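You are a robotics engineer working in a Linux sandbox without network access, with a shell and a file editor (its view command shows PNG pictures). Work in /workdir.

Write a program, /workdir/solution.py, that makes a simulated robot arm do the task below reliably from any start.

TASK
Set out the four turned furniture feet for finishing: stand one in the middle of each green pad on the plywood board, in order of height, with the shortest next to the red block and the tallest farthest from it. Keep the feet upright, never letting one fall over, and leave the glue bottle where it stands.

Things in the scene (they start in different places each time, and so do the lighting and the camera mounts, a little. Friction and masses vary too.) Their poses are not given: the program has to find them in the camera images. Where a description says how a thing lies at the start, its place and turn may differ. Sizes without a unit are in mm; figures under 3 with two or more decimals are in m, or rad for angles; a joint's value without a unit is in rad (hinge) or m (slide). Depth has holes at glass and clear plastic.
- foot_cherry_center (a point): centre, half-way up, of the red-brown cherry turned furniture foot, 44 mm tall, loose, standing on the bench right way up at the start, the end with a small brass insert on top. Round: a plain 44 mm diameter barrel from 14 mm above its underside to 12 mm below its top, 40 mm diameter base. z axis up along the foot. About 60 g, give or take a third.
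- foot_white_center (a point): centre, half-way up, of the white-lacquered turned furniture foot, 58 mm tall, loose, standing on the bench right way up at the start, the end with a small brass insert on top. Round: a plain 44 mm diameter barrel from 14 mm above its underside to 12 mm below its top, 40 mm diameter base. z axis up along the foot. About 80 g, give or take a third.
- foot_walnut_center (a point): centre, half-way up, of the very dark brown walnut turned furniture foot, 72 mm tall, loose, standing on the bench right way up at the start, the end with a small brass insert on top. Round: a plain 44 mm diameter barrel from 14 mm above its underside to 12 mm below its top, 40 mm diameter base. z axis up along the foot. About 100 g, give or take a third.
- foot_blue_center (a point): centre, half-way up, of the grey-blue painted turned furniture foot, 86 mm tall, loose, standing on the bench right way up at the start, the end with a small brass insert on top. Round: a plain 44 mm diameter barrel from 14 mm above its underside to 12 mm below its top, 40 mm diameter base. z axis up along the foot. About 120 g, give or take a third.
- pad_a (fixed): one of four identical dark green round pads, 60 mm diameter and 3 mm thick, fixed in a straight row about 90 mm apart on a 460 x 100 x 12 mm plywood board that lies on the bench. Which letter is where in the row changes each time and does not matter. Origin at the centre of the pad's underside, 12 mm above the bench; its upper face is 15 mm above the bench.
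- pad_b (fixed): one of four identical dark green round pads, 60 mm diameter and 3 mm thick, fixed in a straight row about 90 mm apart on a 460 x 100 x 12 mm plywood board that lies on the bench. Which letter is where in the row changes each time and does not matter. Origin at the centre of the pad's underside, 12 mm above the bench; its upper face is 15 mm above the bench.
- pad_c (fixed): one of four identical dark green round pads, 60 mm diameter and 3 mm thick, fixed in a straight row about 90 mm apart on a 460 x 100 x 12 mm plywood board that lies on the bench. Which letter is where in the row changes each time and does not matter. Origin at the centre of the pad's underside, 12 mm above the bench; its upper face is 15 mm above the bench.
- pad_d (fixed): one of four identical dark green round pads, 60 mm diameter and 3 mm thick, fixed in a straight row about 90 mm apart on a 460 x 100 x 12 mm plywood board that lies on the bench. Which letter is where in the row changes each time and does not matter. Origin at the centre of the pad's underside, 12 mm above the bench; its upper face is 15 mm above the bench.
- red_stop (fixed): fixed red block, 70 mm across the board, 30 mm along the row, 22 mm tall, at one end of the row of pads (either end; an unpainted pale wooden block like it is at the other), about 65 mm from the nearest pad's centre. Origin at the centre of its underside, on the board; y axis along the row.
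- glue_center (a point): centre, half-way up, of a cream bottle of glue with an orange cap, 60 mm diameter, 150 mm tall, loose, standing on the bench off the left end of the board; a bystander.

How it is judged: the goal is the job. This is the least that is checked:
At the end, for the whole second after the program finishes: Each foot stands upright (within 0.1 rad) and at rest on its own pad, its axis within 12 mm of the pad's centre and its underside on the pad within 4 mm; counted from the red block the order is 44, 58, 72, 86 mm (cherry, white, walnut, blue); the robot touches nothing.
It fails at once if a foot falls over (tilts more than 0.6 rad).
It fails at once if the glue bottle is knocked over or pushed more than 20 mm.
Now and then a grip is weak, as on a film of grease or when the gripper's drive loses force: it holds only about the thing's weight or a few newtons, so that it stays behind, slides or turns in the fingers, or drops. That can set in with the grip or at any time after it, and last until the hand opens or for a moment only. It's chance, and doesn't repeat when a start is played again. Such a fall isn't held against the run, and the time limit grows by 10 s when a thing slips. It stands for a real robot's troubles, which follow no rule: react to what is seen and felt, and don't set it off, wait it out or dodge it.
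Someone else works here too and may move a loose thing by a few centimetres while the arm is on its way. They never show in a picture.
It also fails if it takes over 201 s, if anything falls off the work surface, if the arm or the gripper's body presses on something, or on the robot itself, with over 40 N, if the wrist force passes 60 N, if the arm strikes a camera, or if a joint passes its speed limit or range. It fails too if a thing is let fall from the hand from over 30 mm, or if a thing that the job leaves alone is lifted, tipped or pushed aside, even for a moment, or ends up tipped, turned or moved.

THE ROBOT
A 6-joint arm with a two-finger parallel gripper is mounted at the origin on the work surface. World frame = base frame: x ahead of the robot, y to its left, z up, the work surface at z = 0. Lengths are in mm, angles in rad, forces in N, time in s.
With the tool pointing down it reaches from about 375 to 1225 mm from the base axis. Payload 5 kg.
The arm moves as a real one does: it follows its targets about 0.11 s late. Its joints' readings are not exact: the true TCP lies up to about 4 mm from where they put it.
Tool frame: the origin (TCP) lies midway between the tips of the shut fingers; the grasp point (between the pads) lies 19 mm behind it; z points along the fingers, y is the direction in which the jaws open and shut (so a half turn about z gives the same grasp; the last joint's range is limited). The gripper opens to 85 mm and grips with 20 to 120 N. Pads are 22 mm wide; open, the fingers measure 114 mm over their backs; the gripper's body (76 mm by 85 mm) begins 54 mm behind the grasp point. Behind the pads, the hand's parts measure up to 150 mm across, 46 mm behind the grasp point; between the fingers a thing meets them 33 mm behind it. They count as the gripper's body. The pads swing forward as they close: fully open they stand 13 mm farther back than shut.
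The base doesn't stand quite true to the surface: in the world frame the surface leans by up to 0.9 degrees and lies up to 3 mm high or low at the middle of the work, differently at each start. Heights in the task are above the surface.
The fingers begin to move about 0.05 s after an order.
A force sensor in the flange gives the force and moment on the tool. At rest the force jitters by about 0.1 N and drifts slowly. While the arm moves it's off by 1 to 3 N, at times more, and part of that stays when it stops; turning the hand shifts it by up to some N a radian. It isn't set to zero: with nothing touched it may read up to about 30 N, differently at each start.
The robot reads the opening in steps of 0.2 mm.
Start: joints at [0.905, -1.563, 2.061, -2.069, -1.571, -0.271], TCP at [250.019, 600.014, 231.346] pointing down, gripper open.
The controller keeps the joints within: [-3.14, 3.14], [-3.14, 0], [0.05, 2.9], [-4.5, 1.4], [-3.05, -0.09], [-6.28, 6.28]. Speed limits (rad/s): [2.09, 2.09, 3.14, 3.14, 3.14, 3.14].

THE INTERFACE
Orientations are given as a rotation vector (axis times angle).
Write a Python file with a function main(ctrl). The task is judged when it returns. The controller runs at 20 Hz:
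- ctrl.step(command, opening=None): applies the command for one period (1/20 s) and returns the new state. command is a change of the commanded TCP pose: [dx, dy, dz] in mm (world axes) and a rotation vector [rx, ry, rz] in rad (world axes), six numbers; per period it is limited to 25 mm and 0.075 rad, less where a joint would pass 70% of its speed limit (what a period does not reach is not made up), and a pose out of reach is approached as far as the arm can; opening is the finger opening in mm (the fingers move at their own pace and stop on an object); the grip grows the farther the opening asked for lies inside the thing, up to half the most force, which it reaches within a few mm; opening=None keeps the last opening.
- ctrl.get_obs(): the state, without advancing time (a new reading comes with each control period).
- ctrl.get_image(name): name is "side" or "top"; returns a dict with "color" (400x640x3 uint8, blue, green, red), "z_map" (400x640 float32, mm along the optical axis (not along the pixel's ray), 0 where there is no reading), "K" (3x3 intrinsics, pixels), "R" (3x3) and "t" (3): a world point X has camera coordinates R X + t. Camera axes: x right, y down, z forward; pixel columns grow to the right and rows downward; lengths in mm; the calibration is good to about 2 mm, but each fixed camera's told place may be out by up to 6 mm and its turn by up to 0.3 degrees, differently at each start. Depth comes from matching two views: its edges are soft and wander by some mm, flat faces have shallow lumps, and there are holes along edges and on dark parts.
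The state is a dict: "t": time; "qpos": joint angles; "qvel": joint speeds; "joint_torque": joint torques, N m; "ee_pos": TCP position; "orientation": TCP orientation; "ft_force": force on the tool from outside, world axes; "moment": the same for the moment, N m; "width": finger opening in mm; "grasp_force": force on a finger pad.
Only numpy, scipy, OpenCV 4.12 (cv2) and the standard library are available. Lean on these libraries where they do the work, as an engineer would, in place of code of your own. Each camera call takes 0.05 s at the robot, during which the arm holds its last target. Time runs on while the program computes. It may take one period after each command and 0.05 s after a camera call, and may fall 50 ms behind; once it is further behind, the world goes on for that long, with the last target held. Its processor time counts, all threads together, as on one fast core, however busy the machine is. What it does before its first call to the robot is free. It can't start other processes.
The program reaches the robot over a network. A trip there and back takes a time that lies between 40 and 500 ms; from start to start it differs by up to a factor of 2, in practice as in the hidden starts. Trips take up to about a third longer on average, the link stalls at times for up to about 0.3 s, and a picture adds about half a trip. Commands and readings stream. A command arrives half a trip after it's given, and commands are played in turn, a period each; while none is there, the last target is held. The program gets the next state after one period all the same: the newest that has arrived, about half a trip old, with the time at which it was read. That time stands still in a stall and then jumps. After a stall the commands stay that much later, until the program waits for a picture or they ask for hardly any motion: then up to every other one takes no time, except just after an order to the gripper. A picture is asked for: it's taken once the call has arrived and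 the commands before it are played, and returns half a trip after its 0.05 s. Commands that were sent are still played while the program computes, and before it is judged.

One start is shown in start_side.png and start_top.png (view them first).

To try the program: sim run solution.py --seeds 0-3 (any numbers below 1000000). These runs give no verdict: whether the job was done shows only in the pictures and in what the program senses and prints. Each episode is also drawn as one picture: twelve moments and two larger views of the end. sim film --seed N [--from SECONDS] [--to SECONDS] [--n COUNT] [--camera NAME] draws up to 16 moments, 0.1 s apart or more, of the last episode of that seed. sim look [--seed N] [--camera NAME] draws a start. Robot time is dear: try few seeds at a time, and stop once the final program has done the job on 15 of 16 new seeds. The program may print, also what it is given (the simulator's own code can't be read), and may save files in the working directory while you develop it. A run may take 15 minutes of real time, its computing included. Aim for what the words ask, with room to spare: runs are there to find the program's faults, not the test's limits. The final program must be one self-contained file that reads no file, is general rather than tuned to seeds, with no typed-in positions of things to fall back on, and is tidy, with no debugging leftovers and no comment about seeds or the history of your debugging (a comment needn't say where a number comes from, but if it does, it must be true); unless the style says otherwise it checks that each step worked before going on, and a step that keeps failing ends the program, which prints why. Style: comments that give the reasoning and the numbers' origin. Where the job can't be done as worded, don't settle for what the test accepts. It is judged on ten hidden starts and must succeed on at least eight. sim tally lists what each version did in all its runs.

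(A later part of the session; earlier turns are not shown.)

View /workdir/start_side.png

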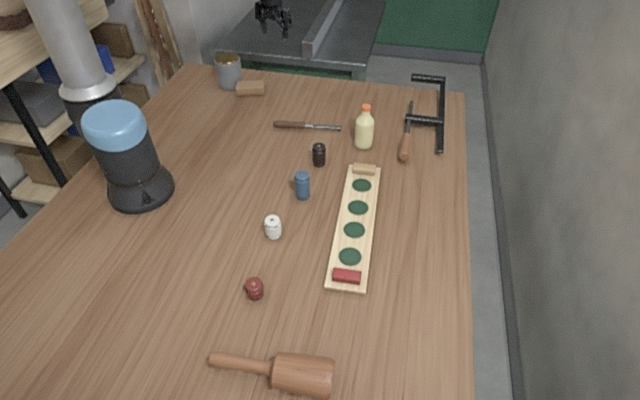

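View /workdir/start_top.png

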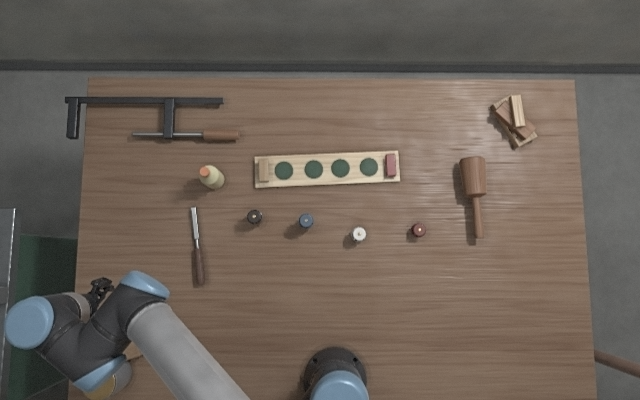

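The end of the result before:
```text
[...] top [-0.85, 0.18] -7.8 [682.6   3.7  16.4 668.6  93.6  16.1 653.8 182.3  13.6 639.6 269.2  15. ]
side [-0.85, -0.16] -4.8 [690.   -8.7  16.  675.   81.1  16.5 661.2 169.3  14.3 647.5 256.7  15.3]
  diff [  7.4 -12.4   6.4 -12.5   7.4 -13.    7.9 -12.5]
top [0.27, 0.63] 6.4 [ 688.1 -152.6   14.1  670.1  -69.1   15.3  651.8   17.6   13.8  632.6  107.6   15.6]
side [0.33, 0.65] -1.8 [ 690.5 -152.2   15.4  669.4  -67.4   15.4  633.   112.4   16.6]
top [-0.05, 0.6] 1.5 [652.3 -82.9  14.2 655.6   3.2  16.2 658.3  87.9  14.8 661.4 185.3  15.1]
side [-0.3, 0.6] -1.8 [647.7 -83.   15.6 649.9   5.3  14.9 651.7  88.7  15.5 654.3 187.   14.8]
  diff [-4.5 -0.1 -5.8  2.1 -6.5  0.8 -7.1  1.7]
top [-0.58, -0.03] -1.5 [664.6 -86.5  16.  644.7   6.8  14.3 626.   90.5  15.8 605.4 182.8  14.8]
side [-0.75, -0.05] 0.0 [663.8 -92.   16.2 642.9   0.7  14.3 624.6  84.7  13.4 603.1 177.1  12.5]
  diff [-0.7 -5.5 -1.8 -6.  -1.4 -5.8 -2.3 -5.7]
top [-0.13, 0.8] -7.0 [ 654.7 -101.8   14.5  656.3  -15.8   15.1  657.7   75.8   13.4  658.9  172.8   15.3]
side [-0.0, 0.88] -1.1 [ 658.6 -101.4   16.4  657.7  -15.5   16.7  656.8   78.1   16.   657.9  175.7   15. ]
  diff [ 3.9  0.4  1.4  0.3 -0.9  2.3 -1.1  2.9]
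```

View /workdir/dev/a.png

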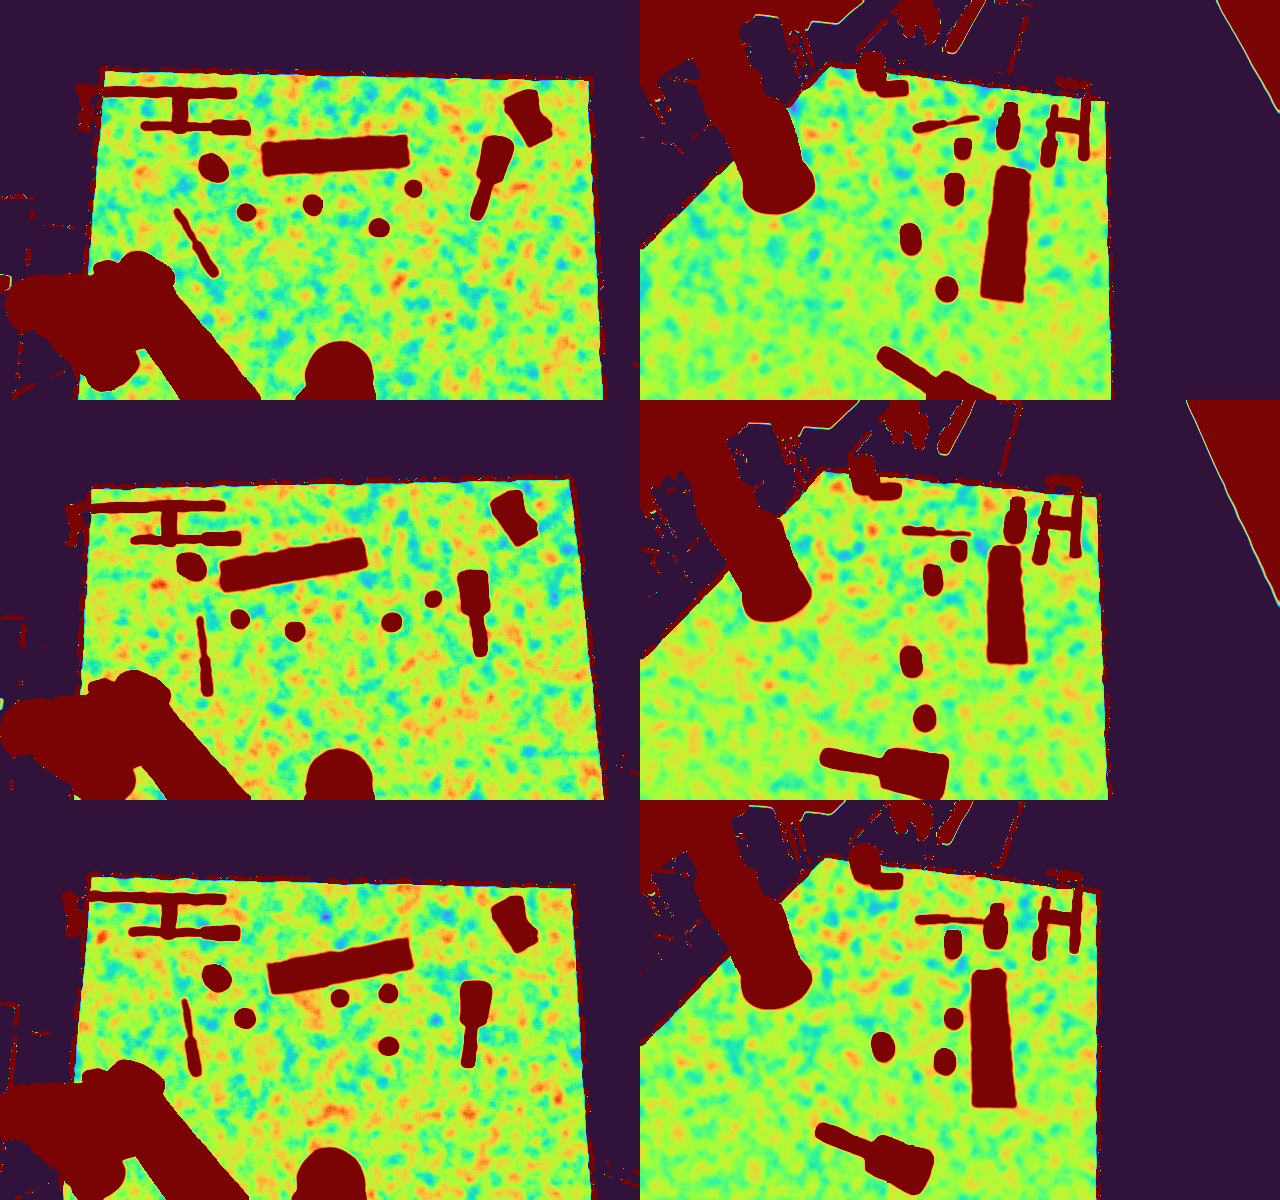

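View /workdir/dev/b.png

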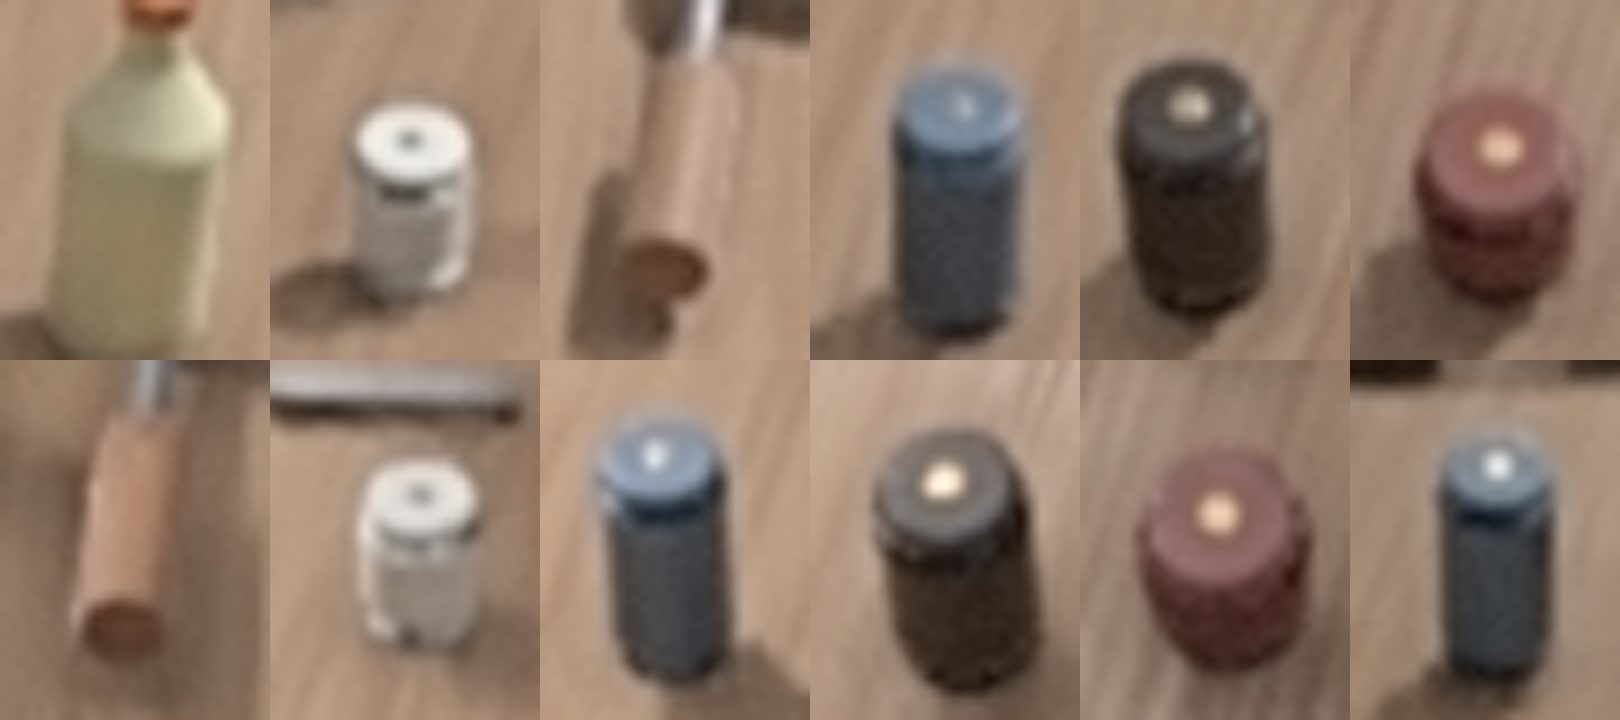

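```bash
cd /workdir; cat > dev/cap2.py <<'E'
import numpy as np, pickle, time
from scipy.spatial.transform import Rotation as Ro
np.set_printoptions(precision=2,suppress=True,linewidth=200)
def main(ctrl):
    o=ctrl.get_obs(); S={'p':o['ee_pos'].copy(),'R':Ro.from_rotvec(o['orientation'])}
    def ori(a): return Ro.from_euler('z',a)*Ro.from_euler('x',np.pi)
    def go(p,R,v=250,op=None):
        d=np.array(p)-S['p'];r=(R*S['R'].inv()).as_rotvec()
        n=int(max(np.linalg.norm(d)/v,np.linalg.norm(r)/0.9,.2)*1.57*20)+1
        s=np.diff((1-np.cos(np.linspace(0,np.pi,n+1)))/2)
        for k in s: o=ctrl.step(np.r_[d*k,r*k],op)
        S['p']=np.array(p,float);S['R']=R
        for i in range(18): o=ctrl.step(np.zeros(6))
        print('at',o['t'],o['ee_pos']-p,o['ft_force'],o['width'],o['qpos'])
        return o
    d={'top':[ctrl.get_image('top') for i in range(2)],'side':[ctrl.get_image('side') for i in range(2)],'shots':[]}
    def shot(): d['shots'].append((ctrl.get_image('side'),ctrl.get_obs()))
    go([450,100,230],ori(np.pi/2));go([450,-100,200],ori(np.pi/2));go([450,-100,130],ori(np.pi/2));shot()
    go([450,-100,130],ori(np.pi/2),op=0);go([450,-100,130],ori(np.pi/2));shot()
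    go([400,-100,130],ori(0));shot()
    o=go([400,-100,14],ori(np.pi/2));shot()
    f0=o['ft_force'][2]
    for i in range(200):
        o=ctrl.step([0,0,-.15,0,0,0]);S['p'][2]-=.15
        if o['ft_force'][2]-f0>3:break
    for i in range(14):
        print(o['t'],S['p'][2],o['ee_pos'][2],o['ft_force'][2]-f0);o=ctrl.step(np.zeros(6))
    shot()
    go([400,-100,130],ori(np.pi/2))
    pickle.dump(d,open('/workdir/dev/h_%d.pkl'%time.time_ns(),'wb'))
E
sim run dev/cap2.py --seeds 1-2
cat > dev/v2.py <<'E'
import pickle,glob,cv2,numpy as np
rows=[]
for f in sorted(glob.glob('dev/h_*.pkl')):
    d=pickle.load(open(f,'rb'));a=[];b=[]
    for im,o in d['shots']:
        c=im['R']@o['ee_pos']+im['t'];u,v=(im['K']@c/c[2])[:2]
        sl=np.s_[int(v)-55:int(v)+15,int(u)-32:int(u)+32]
        z=im['z_map'][sl];h=cv2.applyColorMap(np.clip(128+(z-c[2])*1,0,255).astype(np.uint8),cv2.COLORMAP_TURBO);h[z==0]=0
        for l,x in((a,im['color'][sl]),(b,h)):
            x=cv2.resize(x,None,fx=5,fy=5,interpolation=cv2.INTER_NEAREST);cv2.circle(x,(int((32.5+u%1)*5),int((55.5+v%1)*5)),3,(0,0,255),-1);l.append(x)
    rows+=[np.hstack(a),np.hstack(b)]
cv2.imwrite('dev/a.png',np.vstack(rows))
E
python3 dev/v2.py
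```

View /workdir/dev/a.png

```text
seed 1: stopped at 25.52 s: the force at the wrist passed 60 N (25.52 s)
  peaks (forces smoothed over 0.04 s; joint_speed as a share of its limit): {'wrist_N': 61.91, 'joint_speed': 0.28}
  printed:
    at 5.9417 [ 0. -0.  0.] [  2.48 -10.39  -4.95] 85.47 [-0.17 -1.93  2.35 -2.   -1.57 -1.74]
    at 8.1333 [ 0. -0.  0.] [  3.44 -10.24  -5.07] 85.47 [-0.61 -1.89  2.39 -2.07 -1.57 -2.18]
    at 9.475 [ 0. -0.  0.] [  3.12 -10.87  -4.72] 85.47 [-0.61 -1.8   2.48 -2.25 -1.57 -2.18]
    at 11.2167 [-0. -0. -0.] [  3.22 -10.73  -4.62] 0.0 [-0.61 -1.8   2.48 -2.25 -1.57 -2.18]
    at 12.4667 [ 0. -0.  0.] [  3.23 -10.92  -4.81] 0.0 [-0.61 -1.8   2.48 -2.25 -1.57 -2.18]
    at 16.575 [-0.  0. -0.] [ -2.09 -12.32  -5.05] 0.0 [-0.68 -1.91  2.55 -2.21 -1.57 -0.68]
    at 20.7 [-0.  0. -0.] [  2.86 -10.51  -5.19] 0.0 [-0.68 -1.64  2.67 -2.6  -1.57 -2.25]
    25.2583 1.699999999999978 2.89655019947015 5.080119853564034
    25.3167 1.699999999999978 2.7928188073173335 19.903321855151678
    25.3583 1.699999999999978 2.7387442175224144 29.28336994797316
seed 2: stopped at 28.07 s: the force at the wrist passed 60 N (28.07 s)
  peaks (forces smoothed over 0.04 s; joint_speed as a share of its limit): {'wrist_N': 61.61, 'joint_speed': 0.28}; upsets: ['foot_cherry was moved 19 mm at 9.3 s']
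  printed:
    at 6.375 [ 0.  0. -0.] [ -0.44  -3.37 -17.73] 85.47 [-0.17 -1.93  2.35 -2.   -1.57 -1.74]
    at 8.5333 [ 0. -0. -0.] [ -0.65  -3.68 -17.79] 85.47 [-0.61 -1.89  2.39 -2.07 -1.57 -2.18]
    at 9.9333 [ 0. -0.  0.] [ -0.6   -4.22 -17.23] 85.47 [-0.61 -1.8   2.48 -2.25 -1.57 -2.18]
    at 11.7333 [ 0. -0.  0.] [ -0.53  -4.43 -17.26] 0.0 [-0.61 -1.8   2.48 -2.25 -1.57 -2.18]
    at 13.0167 [-0.  0. -0.] [ -0.48  -4.46 -17.16] 0.0 [-0.61 -1.8   2.48 -2.25 -1.57 -2.18]
    at 17.2667 [ 0. -0.  0.] [ -1.61  -5.88 -18.06] 0.0 [-0.68 -1.91  2.55 -2.21 -1.57 -0.68]
    at 21.5167 [ 0.  0. -0.] [ -0.61  -4.21 -17.54] 0.0 [-0.68 -1.64  2.67 -2.6  -1.57 -2.25]
    27.825 -3.1000000000000205 -1.3256462472533703 5.06291907360858
    27.875 -3.1000000000000205 -1.4119095355964728 19.254776334929442
seed 1 drawn, picture: /workdir/pics/film_8_1.png
seed 2 drawn, picture: /workdir/pics/film_8_2.png
2 run
Traceback (most recent call last):
  File "/workdir/dev/v2.py", line 12, in <module>
    cv2.imwrite('dev/a.png',np.vstack(rows))
                            ~~~~~~~~~^^^^^^
ValueError: need at least one array to concatenate
```

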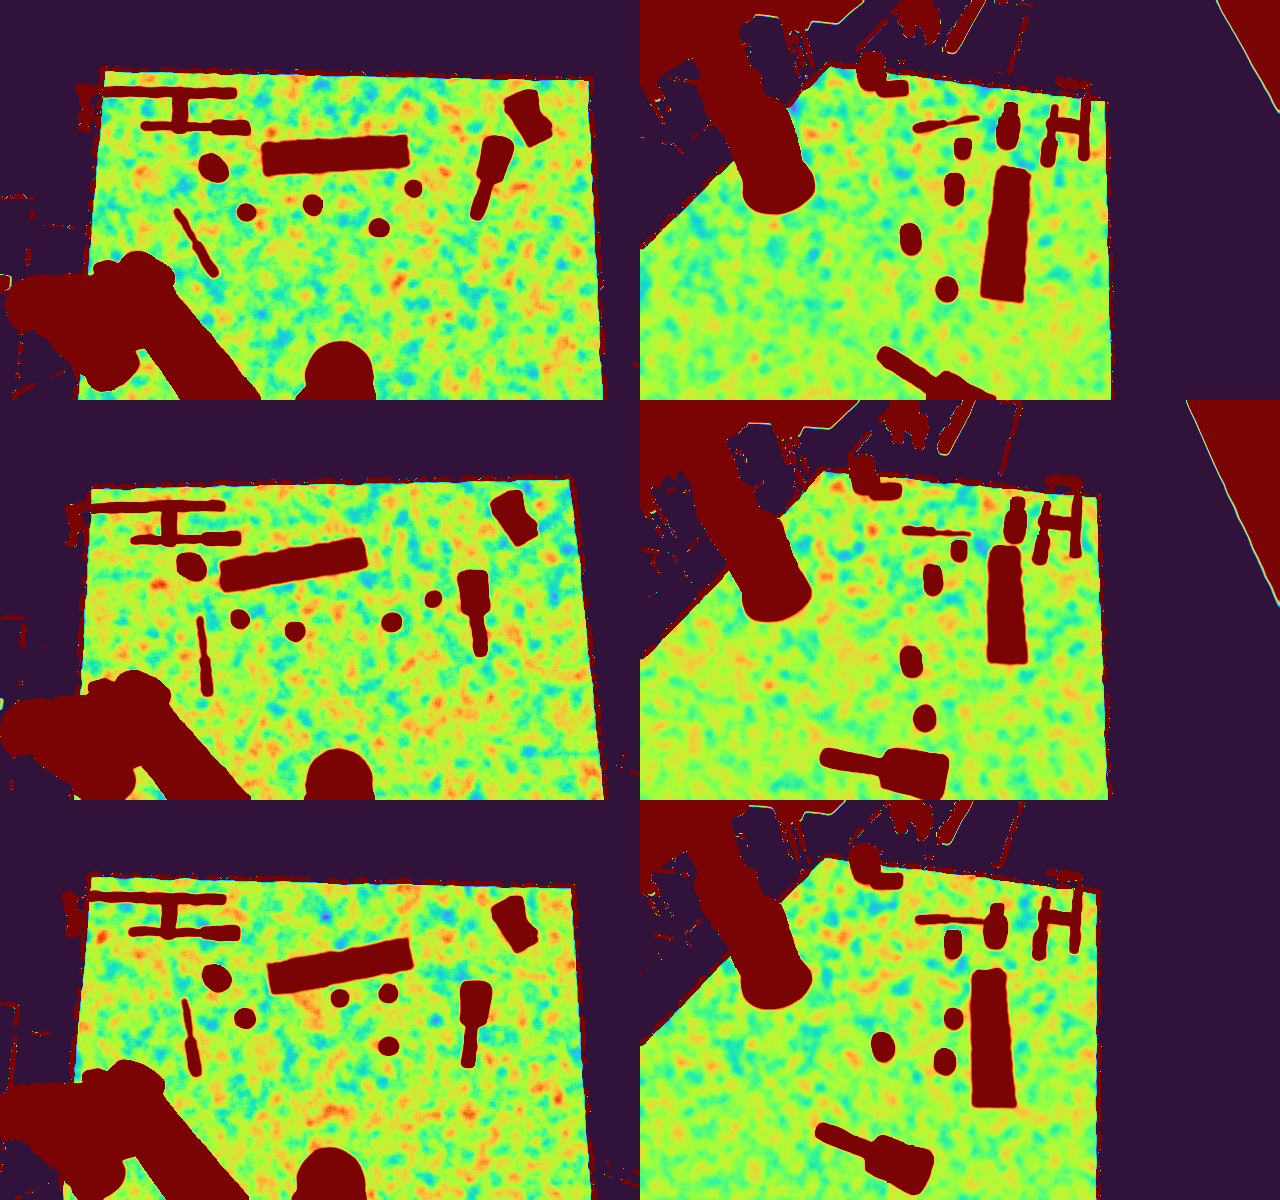

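```bash
cd /workdir; cat > dev/per.py <<'E'
import cv2
import numpy as np
from scipy import ndimage
from scipy.optimize import least_squares, linear_sum_assignment
from scipy.spatial.transform import Rotation

HEIGHT = {"cherry": 44.0, "white": 58.0, "walnut": 72.0, "blue": 86.0}
RADIUS = 22.0
PAD_TOP = 15.0
PIVOT = np.array([650.0, 0.0, 0.0])
class Failure(Exception): pass

class Camera:
    def __init__(self, ctrl, name):
        self.ctrl, self.name = ctrl, name
        shot = self.look(2)
        self.K = shot["K"]
        v, u = np.indices(self.depth.shape)
        self.pixels = np.stack([u, v, np.ones_like(u)], -1) @ np.linalg.inv(self.K).T
        self.set_pose(shot["R"].T, -shot["R"].T @ shot["t"])
        p = self.points()[::3, ::3].reshape(-1, 3) - PIVOT
        p = p[np.all(np.abs(p) < [300, 450, 30], axis=1)]
        A = np.c_[p[:, :2], np.ones(len(p))]
        keep = np.ones(len(p), bool)
        for band in (12, 8, 6, 6):
            plane = np.linalg.lstsq(A[keep], p[keep, 2], rcond=None)[0]
            keep = np.abs(A @ plane - p[:, 2]) < band
        self.lean = Rotation.from_rotvec([plane[1], -plane[0], 0])
        self.rise = plane[2]
        undo = self.lean.inv().as_matrix()
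        self.set_pose(undo @ self.axes, undo @ (self.eye - PIVOT - [0, 0, self.rise]) + PIVOT)

    def set_pose(self, axes, eye):
        self.axes, self.eye = axes, eye
        self.rays = self.pixels @ axes.T

    def look(self, count=1):
        shots = [self.ctrl.get_image(self.name) for _ in range(count)]
        z = np.array([s["z_map"] for s in shots])
        seen = (z > 0).sum(0)
        self.depth = np.where(seen > 0, z.sum(0) / np.maximum(seen, 1), np.nan)
        self.color = np.mean([s["color"] for s in shots], 0).astype(np.float32)
        return shots[-1]

    def points(self):
        return self.eye + self.rays * self.depth[..., None]

    def project(self, p):
        c = (np.asarray(p) - self.eye) @ self.axes @ self.K.T
        return c[..., :2] / c[..., 2:]

    def window(self, lo, hi):
        corners = np.stack(np.meshgrid(*zip(lo, hi)), -1).reshape(-1, 3)
        uv = np.clip(self.project(corners), 0, None).astype(int)
        return np.s_[uv[:, 1].min():uv[:, 1].max() + 2, uv[:, 0].min():uv[:, 0].max() + 2]

    def match(self, bases, height):
        win = self.window(bases.min(0) - [RADIUS, RADIUS, 0], bases.max(0) + [RADIUS, RADIUS, height])
        ok = np.isfinite(self.depth[win])
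        d, z = self.rays[win][ok].astype(np.float32), self.depth[win][ok].astype(np.float32)
        o = (self.eye - bases).astype(np.float32)
        a = (d[:, :2] ** 2).sum(1) + 1e-9
        mid = -(o[:, :2] @ d[:, :2].T) / a
        miss = o[:, :1] * d[:, 1] - o[:, 1:2] * d[:, 0]
        half = np.sqrt(np.maximum(RADIUS ** 2 - miss ** 2 / a, 0) / a)
        enter = np.maximum(mid - half, (height - o[:, 2:]) / d[:, 2])
        hit = enter < np.minimum(mid + half, -o[:, 2:] / d[:, 2])
        gap = z - enter
        agree = (np.exp(-0.5 * (gap / 7) ** 2) * hit).sum(1)
        through = (np.clip((gap - 10) / 15, 0, 1) * hit).sum(1)
        return agree, through, np.maximum(hit.sum(1), 1)

    def fit_foot(self, base, height, reach=(8, 8, 0)):
        best = np.array(base, float)
        for step, span in ((4, np.array(reach)), (1.5, np.minimum(reach, 4.5))):
            grid = np.meshgrid(*[np.arange(-s, s + 0.1, step) for s in span])
            bases = best + np.stack(grid, -1).reshape(-1, 3)
            agree, through, area = self.match(bases, height)
            score = (agree - through) / area.mean()
            weight = np.exp((score - score.max()) / 0.02)
            best = weight @ bases / weight.sum()
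        agree, through, area = self.match(best[None], height)
        return best, (agree / area)[0], (through / area)[0]

def blobs(mask, least):
    labels, _ = ndimage.label(mask)
    for i, box in enumerate(ndimage.find_objects(labels), 1):
        v, u = np.nonzero(labels[box] == i)
        if len(v) >= least:
            yield v + box[0].start, u + box[1].start

def find_feet(top):
    P = top.points()
    z = cv2.medianBlur(np.nan_to_num(P[..., 2], nan=0).astype(np.float32), 3)
    out=[]
    for b in blobs((z > 28) & (np.abs(np.nan_to_num(P[...,0],nan=650)-650)<350), 60):
        p=P[b]; c=top.color[b]; ok=np.isfinite(p[:,2]); p=p[ok]; c=c[ok]
        h=np.percentile(p[:,2],75); k=abs(p[:,2]-h)<9; h=np.median(p[k,2])
        size=sorted(cv2.minAreaRect(p[:,:2].astype(np.float32))[1])
        out.append((p[k].mean(0),h,size,np.median(c[k],0)))
    return out
E
cat > dev/t1.py <<'E'
import sys;sys.path.insert(0,'dev')
from per import *
import pickle,glob,time
np.set_printoptions(precision=1,suppress=True,linewidth=200)
class C:
    def __init__(s,d): s.d=d;s.i=0
    def get_image(s,n): s.i+=1;return s.d[n][s.i%2]
def insert(cam,p):
    u,v=np.round(cam.project(p)).astype(int);g=cam.color[...,2]
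    g=cv2.GaussianBlur(g,(0,0),.7)-cv2.GaussianBlur(g,(0,0),1.5);w=g[v-2:v+3,u-2:u+3]
    if cam.color[v-3,u].min()>150 or cam.color[v,u+3].min()>150: w=-w
    w=np.maximum(w-w.max()*.4,0);r=(cam.rays[v-2:v+3,u-2:u+3]*w[...,None]).sum((0,1))
    return cam.eye+r*(p[2]-cam.eye[2])/r[2]
if __name__=='__main__':
 for f in sorted(glob.glob('dev/cap_*.pkl')):
    c=C(pickle.load(open(f,'rb')));top=Camera(c,'top');side=Camera(c,'side');print()
    for p,h,size,col in find_feet(top):
        s=''
        if size[1]<62:
            H=min(HEIGHT.values(),key=lambda x:abs(x-h));t=time.time()
            a=top.fit_foot([*p[:2],0],H);b=side.fit_foot(a[0],H,(20,20,0));b3=side.fit_foot(b[0],H,(4,4,12))
            ia=insert(top,a[0]+[0,0,H]);ib=insert(side,b[0]+[0,0,H])
            s=f"top {a[1]:.2f} {a[2]:.2f} vsins {(a[0]-ia)[:2]} side {b[1]:.2f} {b[2]:.2f} vsins {(b[0]-ib)[:2]} s-t {(b[0]-a[0])[:2]} ins {(ib-ia)[:2]} 3d {b3[0]-b[0]} {time.time()-t:.2f}"
        if size[1]<100: print(p[:2],round(h,1),np.array(size),col,s)
E
python3 dev/t1.py
```

```text

[ 686.2 -178.1] 33.1 [26.1 68.9] [ 73.   74.5 130.5] 
[656.  218.2] 33.8 [24.9 70.1] [164.5 190.  211. ] 
[605.1 385.6] 112.0 [59.4 62.6] [ 99.5 122.5 130.5] 
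[ 565.3 -221.3] 42.0 [34.2 35. ] [ 65.5  72.  104. ] top 0.59 0.24 vsins [-0.2 -4.2] side 0.76 0.13 vsins [-1.4 -1.9] s-t [1.2 5.7] ins [2.4 3.3] 3d [ 0.1 -0.2 -4.6] 0.04
[503.7  85.9] 84.8 [38.7 47.7] [116.  107.   97.8] top 0.65 0.17 vsins [-2.6 -0.1] side 0.79 0.12 vsins [-2.5 -0.1] s-t [3.1 2.9] ins [3.  2.9] 3d [-0.1  0.2 -3.3] 0.03
[480.  288.8] 57.4 [37.9 41.6] [205.5 212.  215. ] top 0.58 0.26 vsins [2.4 0.6] side 0.75 0.14 vsins [0.6 0.7] s-t [1.7 6.4] ins [3.5 6.3] 3d [ 0.  -0.2 -5.2] 0.03
[ 440.3 -113.7] 69.3 [40.4 47.1] [58.  61.5 67.5] top 0.63 0.20 vsins [-0.4 -0.9] side 0.80 0.10 vsins [-1.5 -0.5] s-t [2.3 5.2] ins [3.4 4.8] 3d [-0.1  0.2 -2.7] 0.04

[689.7 -63.3] 32.6 [27.6 66.7] [ 68.5  71.  114.5] 
[640.4 438.7] 115.3 [50.5 61.6] [147.5 178.  186.5] top 0.43 0.00 vsins [-4.  -5.5] side 0.74 0.00 vsins [ 0.4 -2.1] s-t [ 17.3 -15.4] ins [ 12.9 -18.7] 3d [-0.4  0.1 11.2] 0.03
[626.4 334. ] 33.5 [28.1 69.9] [104. 126. 147.] 
[ 536.6 -295.7] 43.5 [34.6 36.9] [ 69.  74. 102.] top 0.59 0.25 vsins [-2.7 -4. ] side 0.76 0.12 vsins [-0.  -0.5] s-t [ 9.5 -5.3] ins [ 6.9 -8.8] 3d [ 0.1 -0.1 -4. ] 0.03
[484.9 299.4] 57.2 [40.8 43.5] [187.  193.5 197. ] top 0.67 0.16 vsins [-2.1  0.4] side 0.71 0.17 vsins [-2.6 -0.4] s-t [  6.9 -10.8] ins [ 7.4 -9.9] 3d [ 0.1 -0.5 -5.5] 0.02
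[ 464.2 -161.5] 71.2 [44. 45.] [71.  75.5 82. ] top 0.72 0.14 vsins [-0.5 -0.7] side 0.77 0.12 vsins [ 0.9 -0.3] s-t [  8.5 -10.7] ins [  7.  -11.1] 3d [ 0.   0.  -4.2] 0.03
[441.1 130.3] 85.7 [44.2 46.6] [133. 121. 110.] top 0.61 0.21 vsins [1.9 0.2] side 0.78 0.12 vsins [0.5 0.3] s-t [  6.5 -11.9] ins [  7.8 -11.9] 3d [ 0.1 -0.3 -5. ] 0.03

[ 698.6 -215.4] 33.3 [26.8 67.3] [125.2 150.  174.2] 
[601.1 347.7] 112.6 [62.7 77.9] [102.5 124.5 136. ] 
[617.5 170.3] 33.3 [26.5 65.7] [ 82.5  84.  147.5] 
[ 567.9 -169.8] 55.8 [41.3 44.4] [189.2 193.5 197.2] top 0.68 0.13 vsins [-0.6  0.7] side 0.77 0.13 vsins [3.3 2.7] s-t [3.6 5.5] ins [-0.3  3.5] 3d [ 0.1 -0.2 -4.8] 0.03
[551.8 -20.8] 45.2 [37.9 38.3] [ 66.  72. 106.] top 0.67 0.13 vsins [-1.4 -1.8] side 0.70 0.18 vsins [ 1.4 -0.3] s-t [5.8 6.1] ins [3.  4.5] 3d [-0.1 -0.4 -5.7] 0.03
[483.1 263.3] 84.3 [47.9 49.2] [123.5 112.8 104. ] top 0.68 0.17 vsins [-0.6 -1.8] side 0.74 0.14 vsins [-1.7 -0.9] s-t [1.1 4.7] ins [2.1 3.8] 3d [ 0.2 -0.  -5.2] 0.03
[ 405.7 -167. ] 71.0 [42.8 45.2] [54.5 58.  65. ] top 0.65 0.21 vsins [-0.8 -3.3] side 0.78 0.12 vsins [-0.7 -0.9] s-t [4.1 6.2] ins [4.  3.8] 3d [-0.1 -0.1 -4.4] 0.03

[661.3 247.2] 32.0 [24.7 63.9] [148.5 172.8 203.5] 
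[ 650.2 -152.3] 33.7 [25.6 67.1] [ 82.5  84.5 143.5] 
[624.5 453.9] 116.7 [61.5 64.1] [137.8 167.5 187. ] 
[ 594.5 -229.5] 57.6 [38.8 46.4] [214.  220.  222.5] top 0.68 0.17 vsins [ 0.8 -0.8] side 0.77 0.12 vsins [-0.2  4.5] s-t [-7.6  2.3] ins [-6.7 -3. ] 3d [ 0.  -0.3 -4.1] 0.03
[507.7  -2.7] 41.6 [34.2 36.4] [ 67.5  73.5 106. ] top 0.59 0.19 vsins [-0.  -3.3] side 0.77 0.12 vsins [-0.1 -0.8] s-t [-7.3  4.1] ins [-7.3  1.6] 3d [ 0.3 -0.2 -4.3] 0.03
[ 444.1 -177. ] 71.9 [42.2 46.9] [63.5 67.5 73. ] top 0.67 0.17 vsins [ 1.7 -0.6] side 0.81 0.11 vsins [-2.3  5.9] s-t [-7.4  0.5] ins [-3.5 -6.1] 3d [ 0.  -0.  -3.4] 0.04
[438.3 210.7] 84.8 [45.3 45.6] [109.5 101.5  93. ] top 0.64 0.19 vsins [ 0.6 -1. ] side 0.72 0.15 vsins [ 0.8 -0. ] s-t [-8.3  3. ] ins [-8.5  2. ] 3d [ 0.1 -0.  -4.4] 0.03

[ 676.8 -146.8] 33.9 [27.8 69.4] [142.5 168.  193. ] 
[591. 241.] 33.0 [29.5 65. ] [ 69.   71.5 126. ] 
[559.7 396.3] 111.7 [60.2 69.6] [109.5 132.  142. ] 
[521.9  -3.6] 70.9 [41.3 43.1] [73.  78.  84.5] top 0.61 0.20 vsins [2.9 0.3] side 0.79 0.12 vsins [1.3 1.9] s-t [-3.4 -5.8] ins [-1.9 -7.4] 3d [ 0.2 -0.5 -3.6] 0.03
[493.2 -99.8] 57.1 [38.9 45.5] [220.5 226.5 230. ] top 0.68 0.13 vsins [-1.8 -2.6] side 0.78 0.12 vsins [-0.7 -2. ] s-t [-0.9 -4.9] ins [-2.  -5.5] 3d [ 0.3 -0.  -3.6] 0.03
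[426.7 336.1] 85.4 [42.2 51.2] [91.  83.8 76.5] top 0.67 0.19 vsins [1.8 1.3] side 0.81 0.07 vsins [-3. 12.] s-t [-5.1 -5.5] ins [ -0.3 -16.2] 3d [ 0.1  0.3 -4.4] 0.03
[426.8  31.1] 42.7 [33.7 37. ] [ 83.   90.5 130. ] top 0.60 0.21 vsins [ 1.7 -1.6] side 0.74 0.14 vsins [3.6 3.9] s-t [-1.1 -1.5] ins [-2.9 -7. ] 3d [-0.2 -0.  -4.1] 0.03
[304.8 577.3] 338.1 [11.8 42. ] [34.5 35.8 41.5] top 0.02 0.00 vsins [-4.6 -4.3] side 0.03 0.92 vsins [-3.9  3.5] s-t [4.1 8.6] ins [3.4 0.8] 3d [  0.8  -0.7 -14.7] 0.02

[653.2 381.2] 113.1 [66.4 79.5] [140.5 168.5 183. ] 
[657.3 234.5] 33.4 [28.2 67.5] [161.  185.5 206.5] 
[ 652.5 -166.4] 32.8 [27.1 65.1] [ 70.   71.  122.5] 
[ 540.9 -174.9] 71.2 [43.7 45. ] [58.2 61.5 69.5] top 0.69 0.17 vsins [-0.1 -0.6] side 0.77 0.13 vsins [1.9 6.5] s-t [-0.3  2.5] ins [-2.3 -4.5] 3d [ 0.  -0.2 -5.1] 0.04
[ 515.2 -246.7] 57.5 [43.4 44.8] [199.5 204.  207.5] top 0.70 0.13 vsins [-1.5  1.2] side 0.77 0.12 vsins [-0.1  4.7] s-t [0.4 1.5] ins [-1.  -1.9] 3d [ 0.  -0.1 -4.7] 0.03
[487.  279.5] 42.2 [37.2 40.6] [ 83.5  89.5 129. ] top 0.68 0.12 vsins [-1.1 -2.8] side 0.74 0.09 vsins [ 8.2 -5.4] s-t [-2.9  2. ] ins [-12.2   4.7] 3d [-0.2  0.1 -3.5] 0.02
[469.4 175.6] 85.3 [41.6 43.3] [127.  115.2 105.5] top 0.61 0.24 vsins [ 0.4 -1.3] side 0.80 0.10 vsins [ 8.5 -5. ] s-t [-3.   1.3] ins [-11.2   5.1] 3d [ 0.1 -0.2 -5. ] 0.03
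```

```bash
cd /workdir; cat > dev/cap2.py <<'E'
import numpy as np, pickle, time
from scipy.spatial.transform import Rotation as Ro
exec(open('/workdir/dev/per.py').read())
np.set_printoptions(precision=2,suppress=True,linewidth=200)
def main(ctrl):
    o=ctrl.get_obs(); S={'p':o['ee_pos'].copy(),'R':Ro.from_rotvec(o['orientation'])}
    def ori(a): return Ro.from_euler('z',a)*Ro.from_euler('x',np.pi)
    def go(p,R,v=250,op=None):
        d=np.array(p)-S['p'];r=(R*S['R'].inv()).as_rotvec()
        n=int(max(np.linalg.norm(d)/v,np.linalg.norm(r)/0.9,.2)*1.57*20)+1
        s=np.diff((1-np.cos(np.linspace(0,np.pi,n+1)))/2)
        for k in s: o=ctrl.step(np.r_[d*k,r*k],op)
        S['p']=np.array(p,float);S['R']=R
        for i in range(16): o=ctrl.step(np.zeros(6))
        return o
    d={'top':[ctrl.get_image('top') for i in range(2)],'side':[ctrl.get_image('side') for i in range(2)],'shots':[]}
    class C:
        i=0
        def get_image(s,n): s.i+=1;return d[n][s.i%2]
    top=Camera(C(),'top');side=Camera(C(),'side')
    f=[x for x in find_feet(top) if x[2][1]<55 and 80<x[1]<92][0][0]
    a=top.fit_foot([*f[:2],0],86)[0];b=side.fit_foot(a,86,(20,20,0))[0];x,y=(a+b)[:2]/2
    z0=np.mean([c.lean.apply([x-650,y,0])[2]+c.rise for c in(top,side)]);print(a,b,z0)
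    name='/workdir/dev/h_%d.pkl'%time.time_ns()
    def shot(): d['shots'].append((ctrl.get_image('side'),ctrl.get_obs()));pickle.dump(d,open(name,'wb'))
    R=ori(np.pi/2)
    go([x,y,200],R,op=0);go([x,y,130],R);shot();go([x,y,130],R,op=85);go([x,y,130],R);shot()
    go([x,y,z0+45],R,100);shot()
    for w in (56,50,47,45,44,43.5,43,42.5,42,41,40,38,30,40,41,42,43,38):
        for i in range(16): o=ctrl.step(np.zeros(6),w)
        print(w,o['width'],o['grasp_force'],o['ft_force'])
    go([x,y,z0+105],R,100);shot()
    o=go([x,y,z0+48],R,100);w=o['width']
    for i in range(20): o=ctrl.step(np.zeros(6),w-1)
    f0=o['ft_force'][2]
    for i in range(60):
        o=ctrl.step([0,0,-.12,0,0,0]);S['p'][2]-=.12
        if i%2==0:print(o['t'],round(S['p'][2]-z0,2),round(o['ee_pos'][2]-z0,2),round(o['ft_force'][2]-f0,2),o['grasp_force'],o['width'])
        if o['ft_force'][2]-f0>25:break
    for i in range(12):
        o=ctrl.step(np.zeros(6),85);print(o['t'],round(o['ft_force'][2]-f0,2),o['grasp_force'],o['width'])
    go([x,y,130],R);shot()
E
sim run dev/cap2.py --seeds 1-2; python3 dev/v2.py
```

View /workdir/dev/a.png

```text
seed 1: ran (37.96 s)
  peaks (forces smoothed over 0.04 s; joint_speed as a share of its limit): {'wrist_N': 41.57, 'joint_speed': 0.26}
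  printed:
    [443.92 132.15   0.  ] [450.38 120.42   0.  ] -3.2238357779605087
    56 55.944 0.08257335517555475 [  3.25 -10.67  -4.62]
    50 49.95 0.0 [  2.81 -10.68  -4.65]
    47 47.064 0.0 [  2.99 -10.38  -4.66]
    45 45.066 0.0010943835150101222 [  2.77 -10.39  -4.94]
    44 43.956 2.359584756195545 [  2.32 -10.35  -3.28]
    43.5 43.734 10.862179845571518 [  2.02 -10.47  -1.45]
    43 43.512 22.36638307571411 [  1.67 -10.47   0.24]
    42.5 43.29 34.77547109127045 [  1.43 -10.21   1.56]
    42 43.068000000000005 47.60550677776337 [  0.97 -10.38   2.86]
    41 42.846000000000004 59.55337107181549 [  1.06 -10.72   3.59]
    40 42.846000000000004 59.553324580192566 [  0.94 -10.63   3.91]
    38 42.846000000000004 59.55354988574982 [  1.09 -10.56   3.55]
    30 42.846000000000004 59.553396105766296 [  1.04 -10.68   3.92]
    40 42.846000000000004 59.553630352020264 [  1.03 -10.56   3.85]
    41 42.846000000000004 59.55341935157776 [  1.15 -10.63   3.97]
    42 42.846000000000004 59.55334782600403 [  1.05 -10.53   3.84]
    43 43.068000000000005 37.207462191581726 [  3.19 -10.85  -0.59]
    38 42.624 59.69145119190216 [  2.09 -10.69   2.03]
    32.2083 47.88 47.93 -0.1 60.850796699523926 42.624
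    32.3083 47.64 47.93 -0.12 60.850889682769775 42.624
    32.4083 47.4 47.93 -0.13 60.85077881813049 42.624
    32.5167 47.16 47.92 -0.18 60.85015296936035 42.624
    32.6 46.92 47.81 -0.35 60.85043549537659 42.624
    32.6833 46.68 47.62 -0.1 60.850725173950195 42.624
    32.8083 46.44 47.32 -0.11 60.850746631622314 42.624
    32.9083 46.2 47.08 0.05 60.85008502006531 42.624
    33.0083 45.96 46.84 0.09 60.85034966468811 42.624
    33.1 45.72 46.62 -0.11 60.8504319190979 42.624
    33.225 45.48 46.32 0.27 60.85028529167175 42.624
    33.3167 45.24 46.1 -0.04 60.850560665130615 42.624
    33.4083 45.0 45.88 -0.01 60.85083603858948 42.624
    33.5167 44.76 45.62 -0.17 60.850346088409424 42.624
    33.6167 44.52 45.39 3.37 60.92961072921753 42.624
    33.7 44.28 45.35 7.44 61.60125732421875 42.624
    33.8083 44.04 45.29 12.87 62.21856951713562 42.624
    33.9167 43.8 45.24 18.62 62.83322095870972 42.624
    34.0167 43.56 45.19 23.43 63.40372681617737 42.624
    34.1083 28.17 63.92824172973633 42.624
    34.1667 31.24 64.26374316215515 42.624
    34.2083 33.71 64.50424790382385 42.624
    34.2667 36.57 64.84159827232361 42.624
    34.3167 39.35 65.12953519821167 42.624
    34.3417 40.6 65.27366995811462 42.624
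    34.4 43.04 65.57607293128967 42.624
    34.45 0.76 0.0 48.618
    34.5167 0.93 0.0 58.386
    34.5583 1.07 0.0 64.38000000000001
    34.6167 1.28 0.0 72.59400000000001
    34.6667 1.08 0.0 79.254
seed 2: ran (38.66 s)
  peaks (forces smoothed over 0.04 s; joint_speed as a share of its limit): {'wrist_N': 43.98, 'joint_speed': 0.22}
  printed:
    [484.9 265.1   0. ] [486.1  270.08   0.  ] 4.522418477139052
    56 55.944 0.0 [  0.12  -4.22 -17.31]
    50 49.95 0.0015693289969931357 [  0.06  -4.46 -17.63]
    47 47.064 0.026103389100171626 [  0.1   -4.21 -17.55]
    45 45.066 0.12475662399083376 [ -0.06  -4.02 -17.16]
    44 43.956 0.6971584260463715 [ -0.17  -4.07 -17.34]
    43.5 43.734 8.99604007601738 [ -0.1   -4.4  -16.09]
    43 43.29 19.506595730781555 [ -0.53  -4.09 -14.88]
    42.5 43.068000000000005 30.62784254550934 [ -0.67  -4.27 -13.65]
    42 42.846000000000004 42.109068632125854 [ -1.11  -4.05 -12.56]
    41 42.402 60.00744938850403 [ -1.13  -3.91 -10.9 ]
    40 42.402 60.00791788101196 [ -1.28  -4.05 -11.03]
    38 42.402 60.00795364379883 [ -1.29  -4.21 -11.02]
    30 42.402 60.00830054283142 [ -1.25  -4.08 -10.76]
    40 42.402 60.00842213630676 [ -1.31  -4.14 -10.79]
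    41 42.402 60.008023381233215 [ -1.24  -4.15 -10.82]
    42 42.402 60.00837206840515 [ -1.36  -4.07 -10.82]
    43 43.068000000000005 30.23799419403076 [ -0.37  -4.   -14.66]
    38 42.402 60.24939179420471 [ -1.    -4.22 -11.73]
    32.4333 47.88 47.94 -0.03 60.80116510391235 42.402
    32.475 47.64 47.94 0.12 60.80156922340393 42.402
    32.6417 47.4 47.94 -0.05 60.80167293548584 42.402
    32.75 47.16 47.94 -0.01 60.80097556114197 42.402
    32.8333 46.92 47.94 0.18 60.80101132392883 42.402
    32.95 46.68 47.78 0.21 60.80075740814209 42.402
    33.05 46.44 47.55 0.42 60.80093264579773 42.402
    33.1 46.2 47.43 0.14 60.801050662994385 42.402
    33.2333 45.96 47.11 0.08 60.801379680633545 42.402
    33.35 45.72 46.83 0.29 60.80138683319092 42.402
    33.4417 45.48 46.62 0.08 60.8014440536499 42.402
    33.55 45.24 46.37 0.25 60.80175518989563 42.402
    33.6333 45.0 46.17 0.41 60.533058643341064 42.402
    33.75 44.76 45.89 1.7 7.05151230096817 43.734
    33.8417 44.52 45.74 1.85 6.54244601726532 43.734
    33.9333 44.28 45.52 1.66 6.466041281819344 43.734
    34.0333 44.04 45.29 1.65 6.463469713926315 43.734
    34.15 43.8 45.01 1.74 6.463414505124092 43.734
    34.225 43.56 44.98 10.75 52.75310575962067 42.624
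    34.3417 43.32 45.01 13.75 56.424309611320496 42.624
    34.4 43.08 44.98 15.96 56.6438090801239 42.624
    34.4667 42.84 44.95 18.59 56.88166558742523 42.624
    34.6333 42.6 44.87 25.52 57.580334544181824 42.624
    34.6833 27.55 57.81623125076294 42.624
    34.7083 28.59 57.942034006118774 42.624
    34.7583 30.67 58.203545808792114 42.624
    34.8417 34.29 58.643893003463745 42.624
    34.8917 36.33 58.89496922492981 42.624
    34.9417 38.36 59.117993116378784 42.624
    34.9833 40.2 59.304585456848145 42.624
    35.05 43.21 59.60222125053406 42.624
    35.1 45.14 59.79775428771973 42.624
    35.1417 0.16 0.0 47.286
    35.2 0.81 0.0 55.722
    35.25 0.97 0.0 63.04800000000001
seed 1 drawn, picture: /workdir/pics/film_10_1.png
seed 2 drawn, picture: /workdir/pics/film_10_2.png
2 run
```

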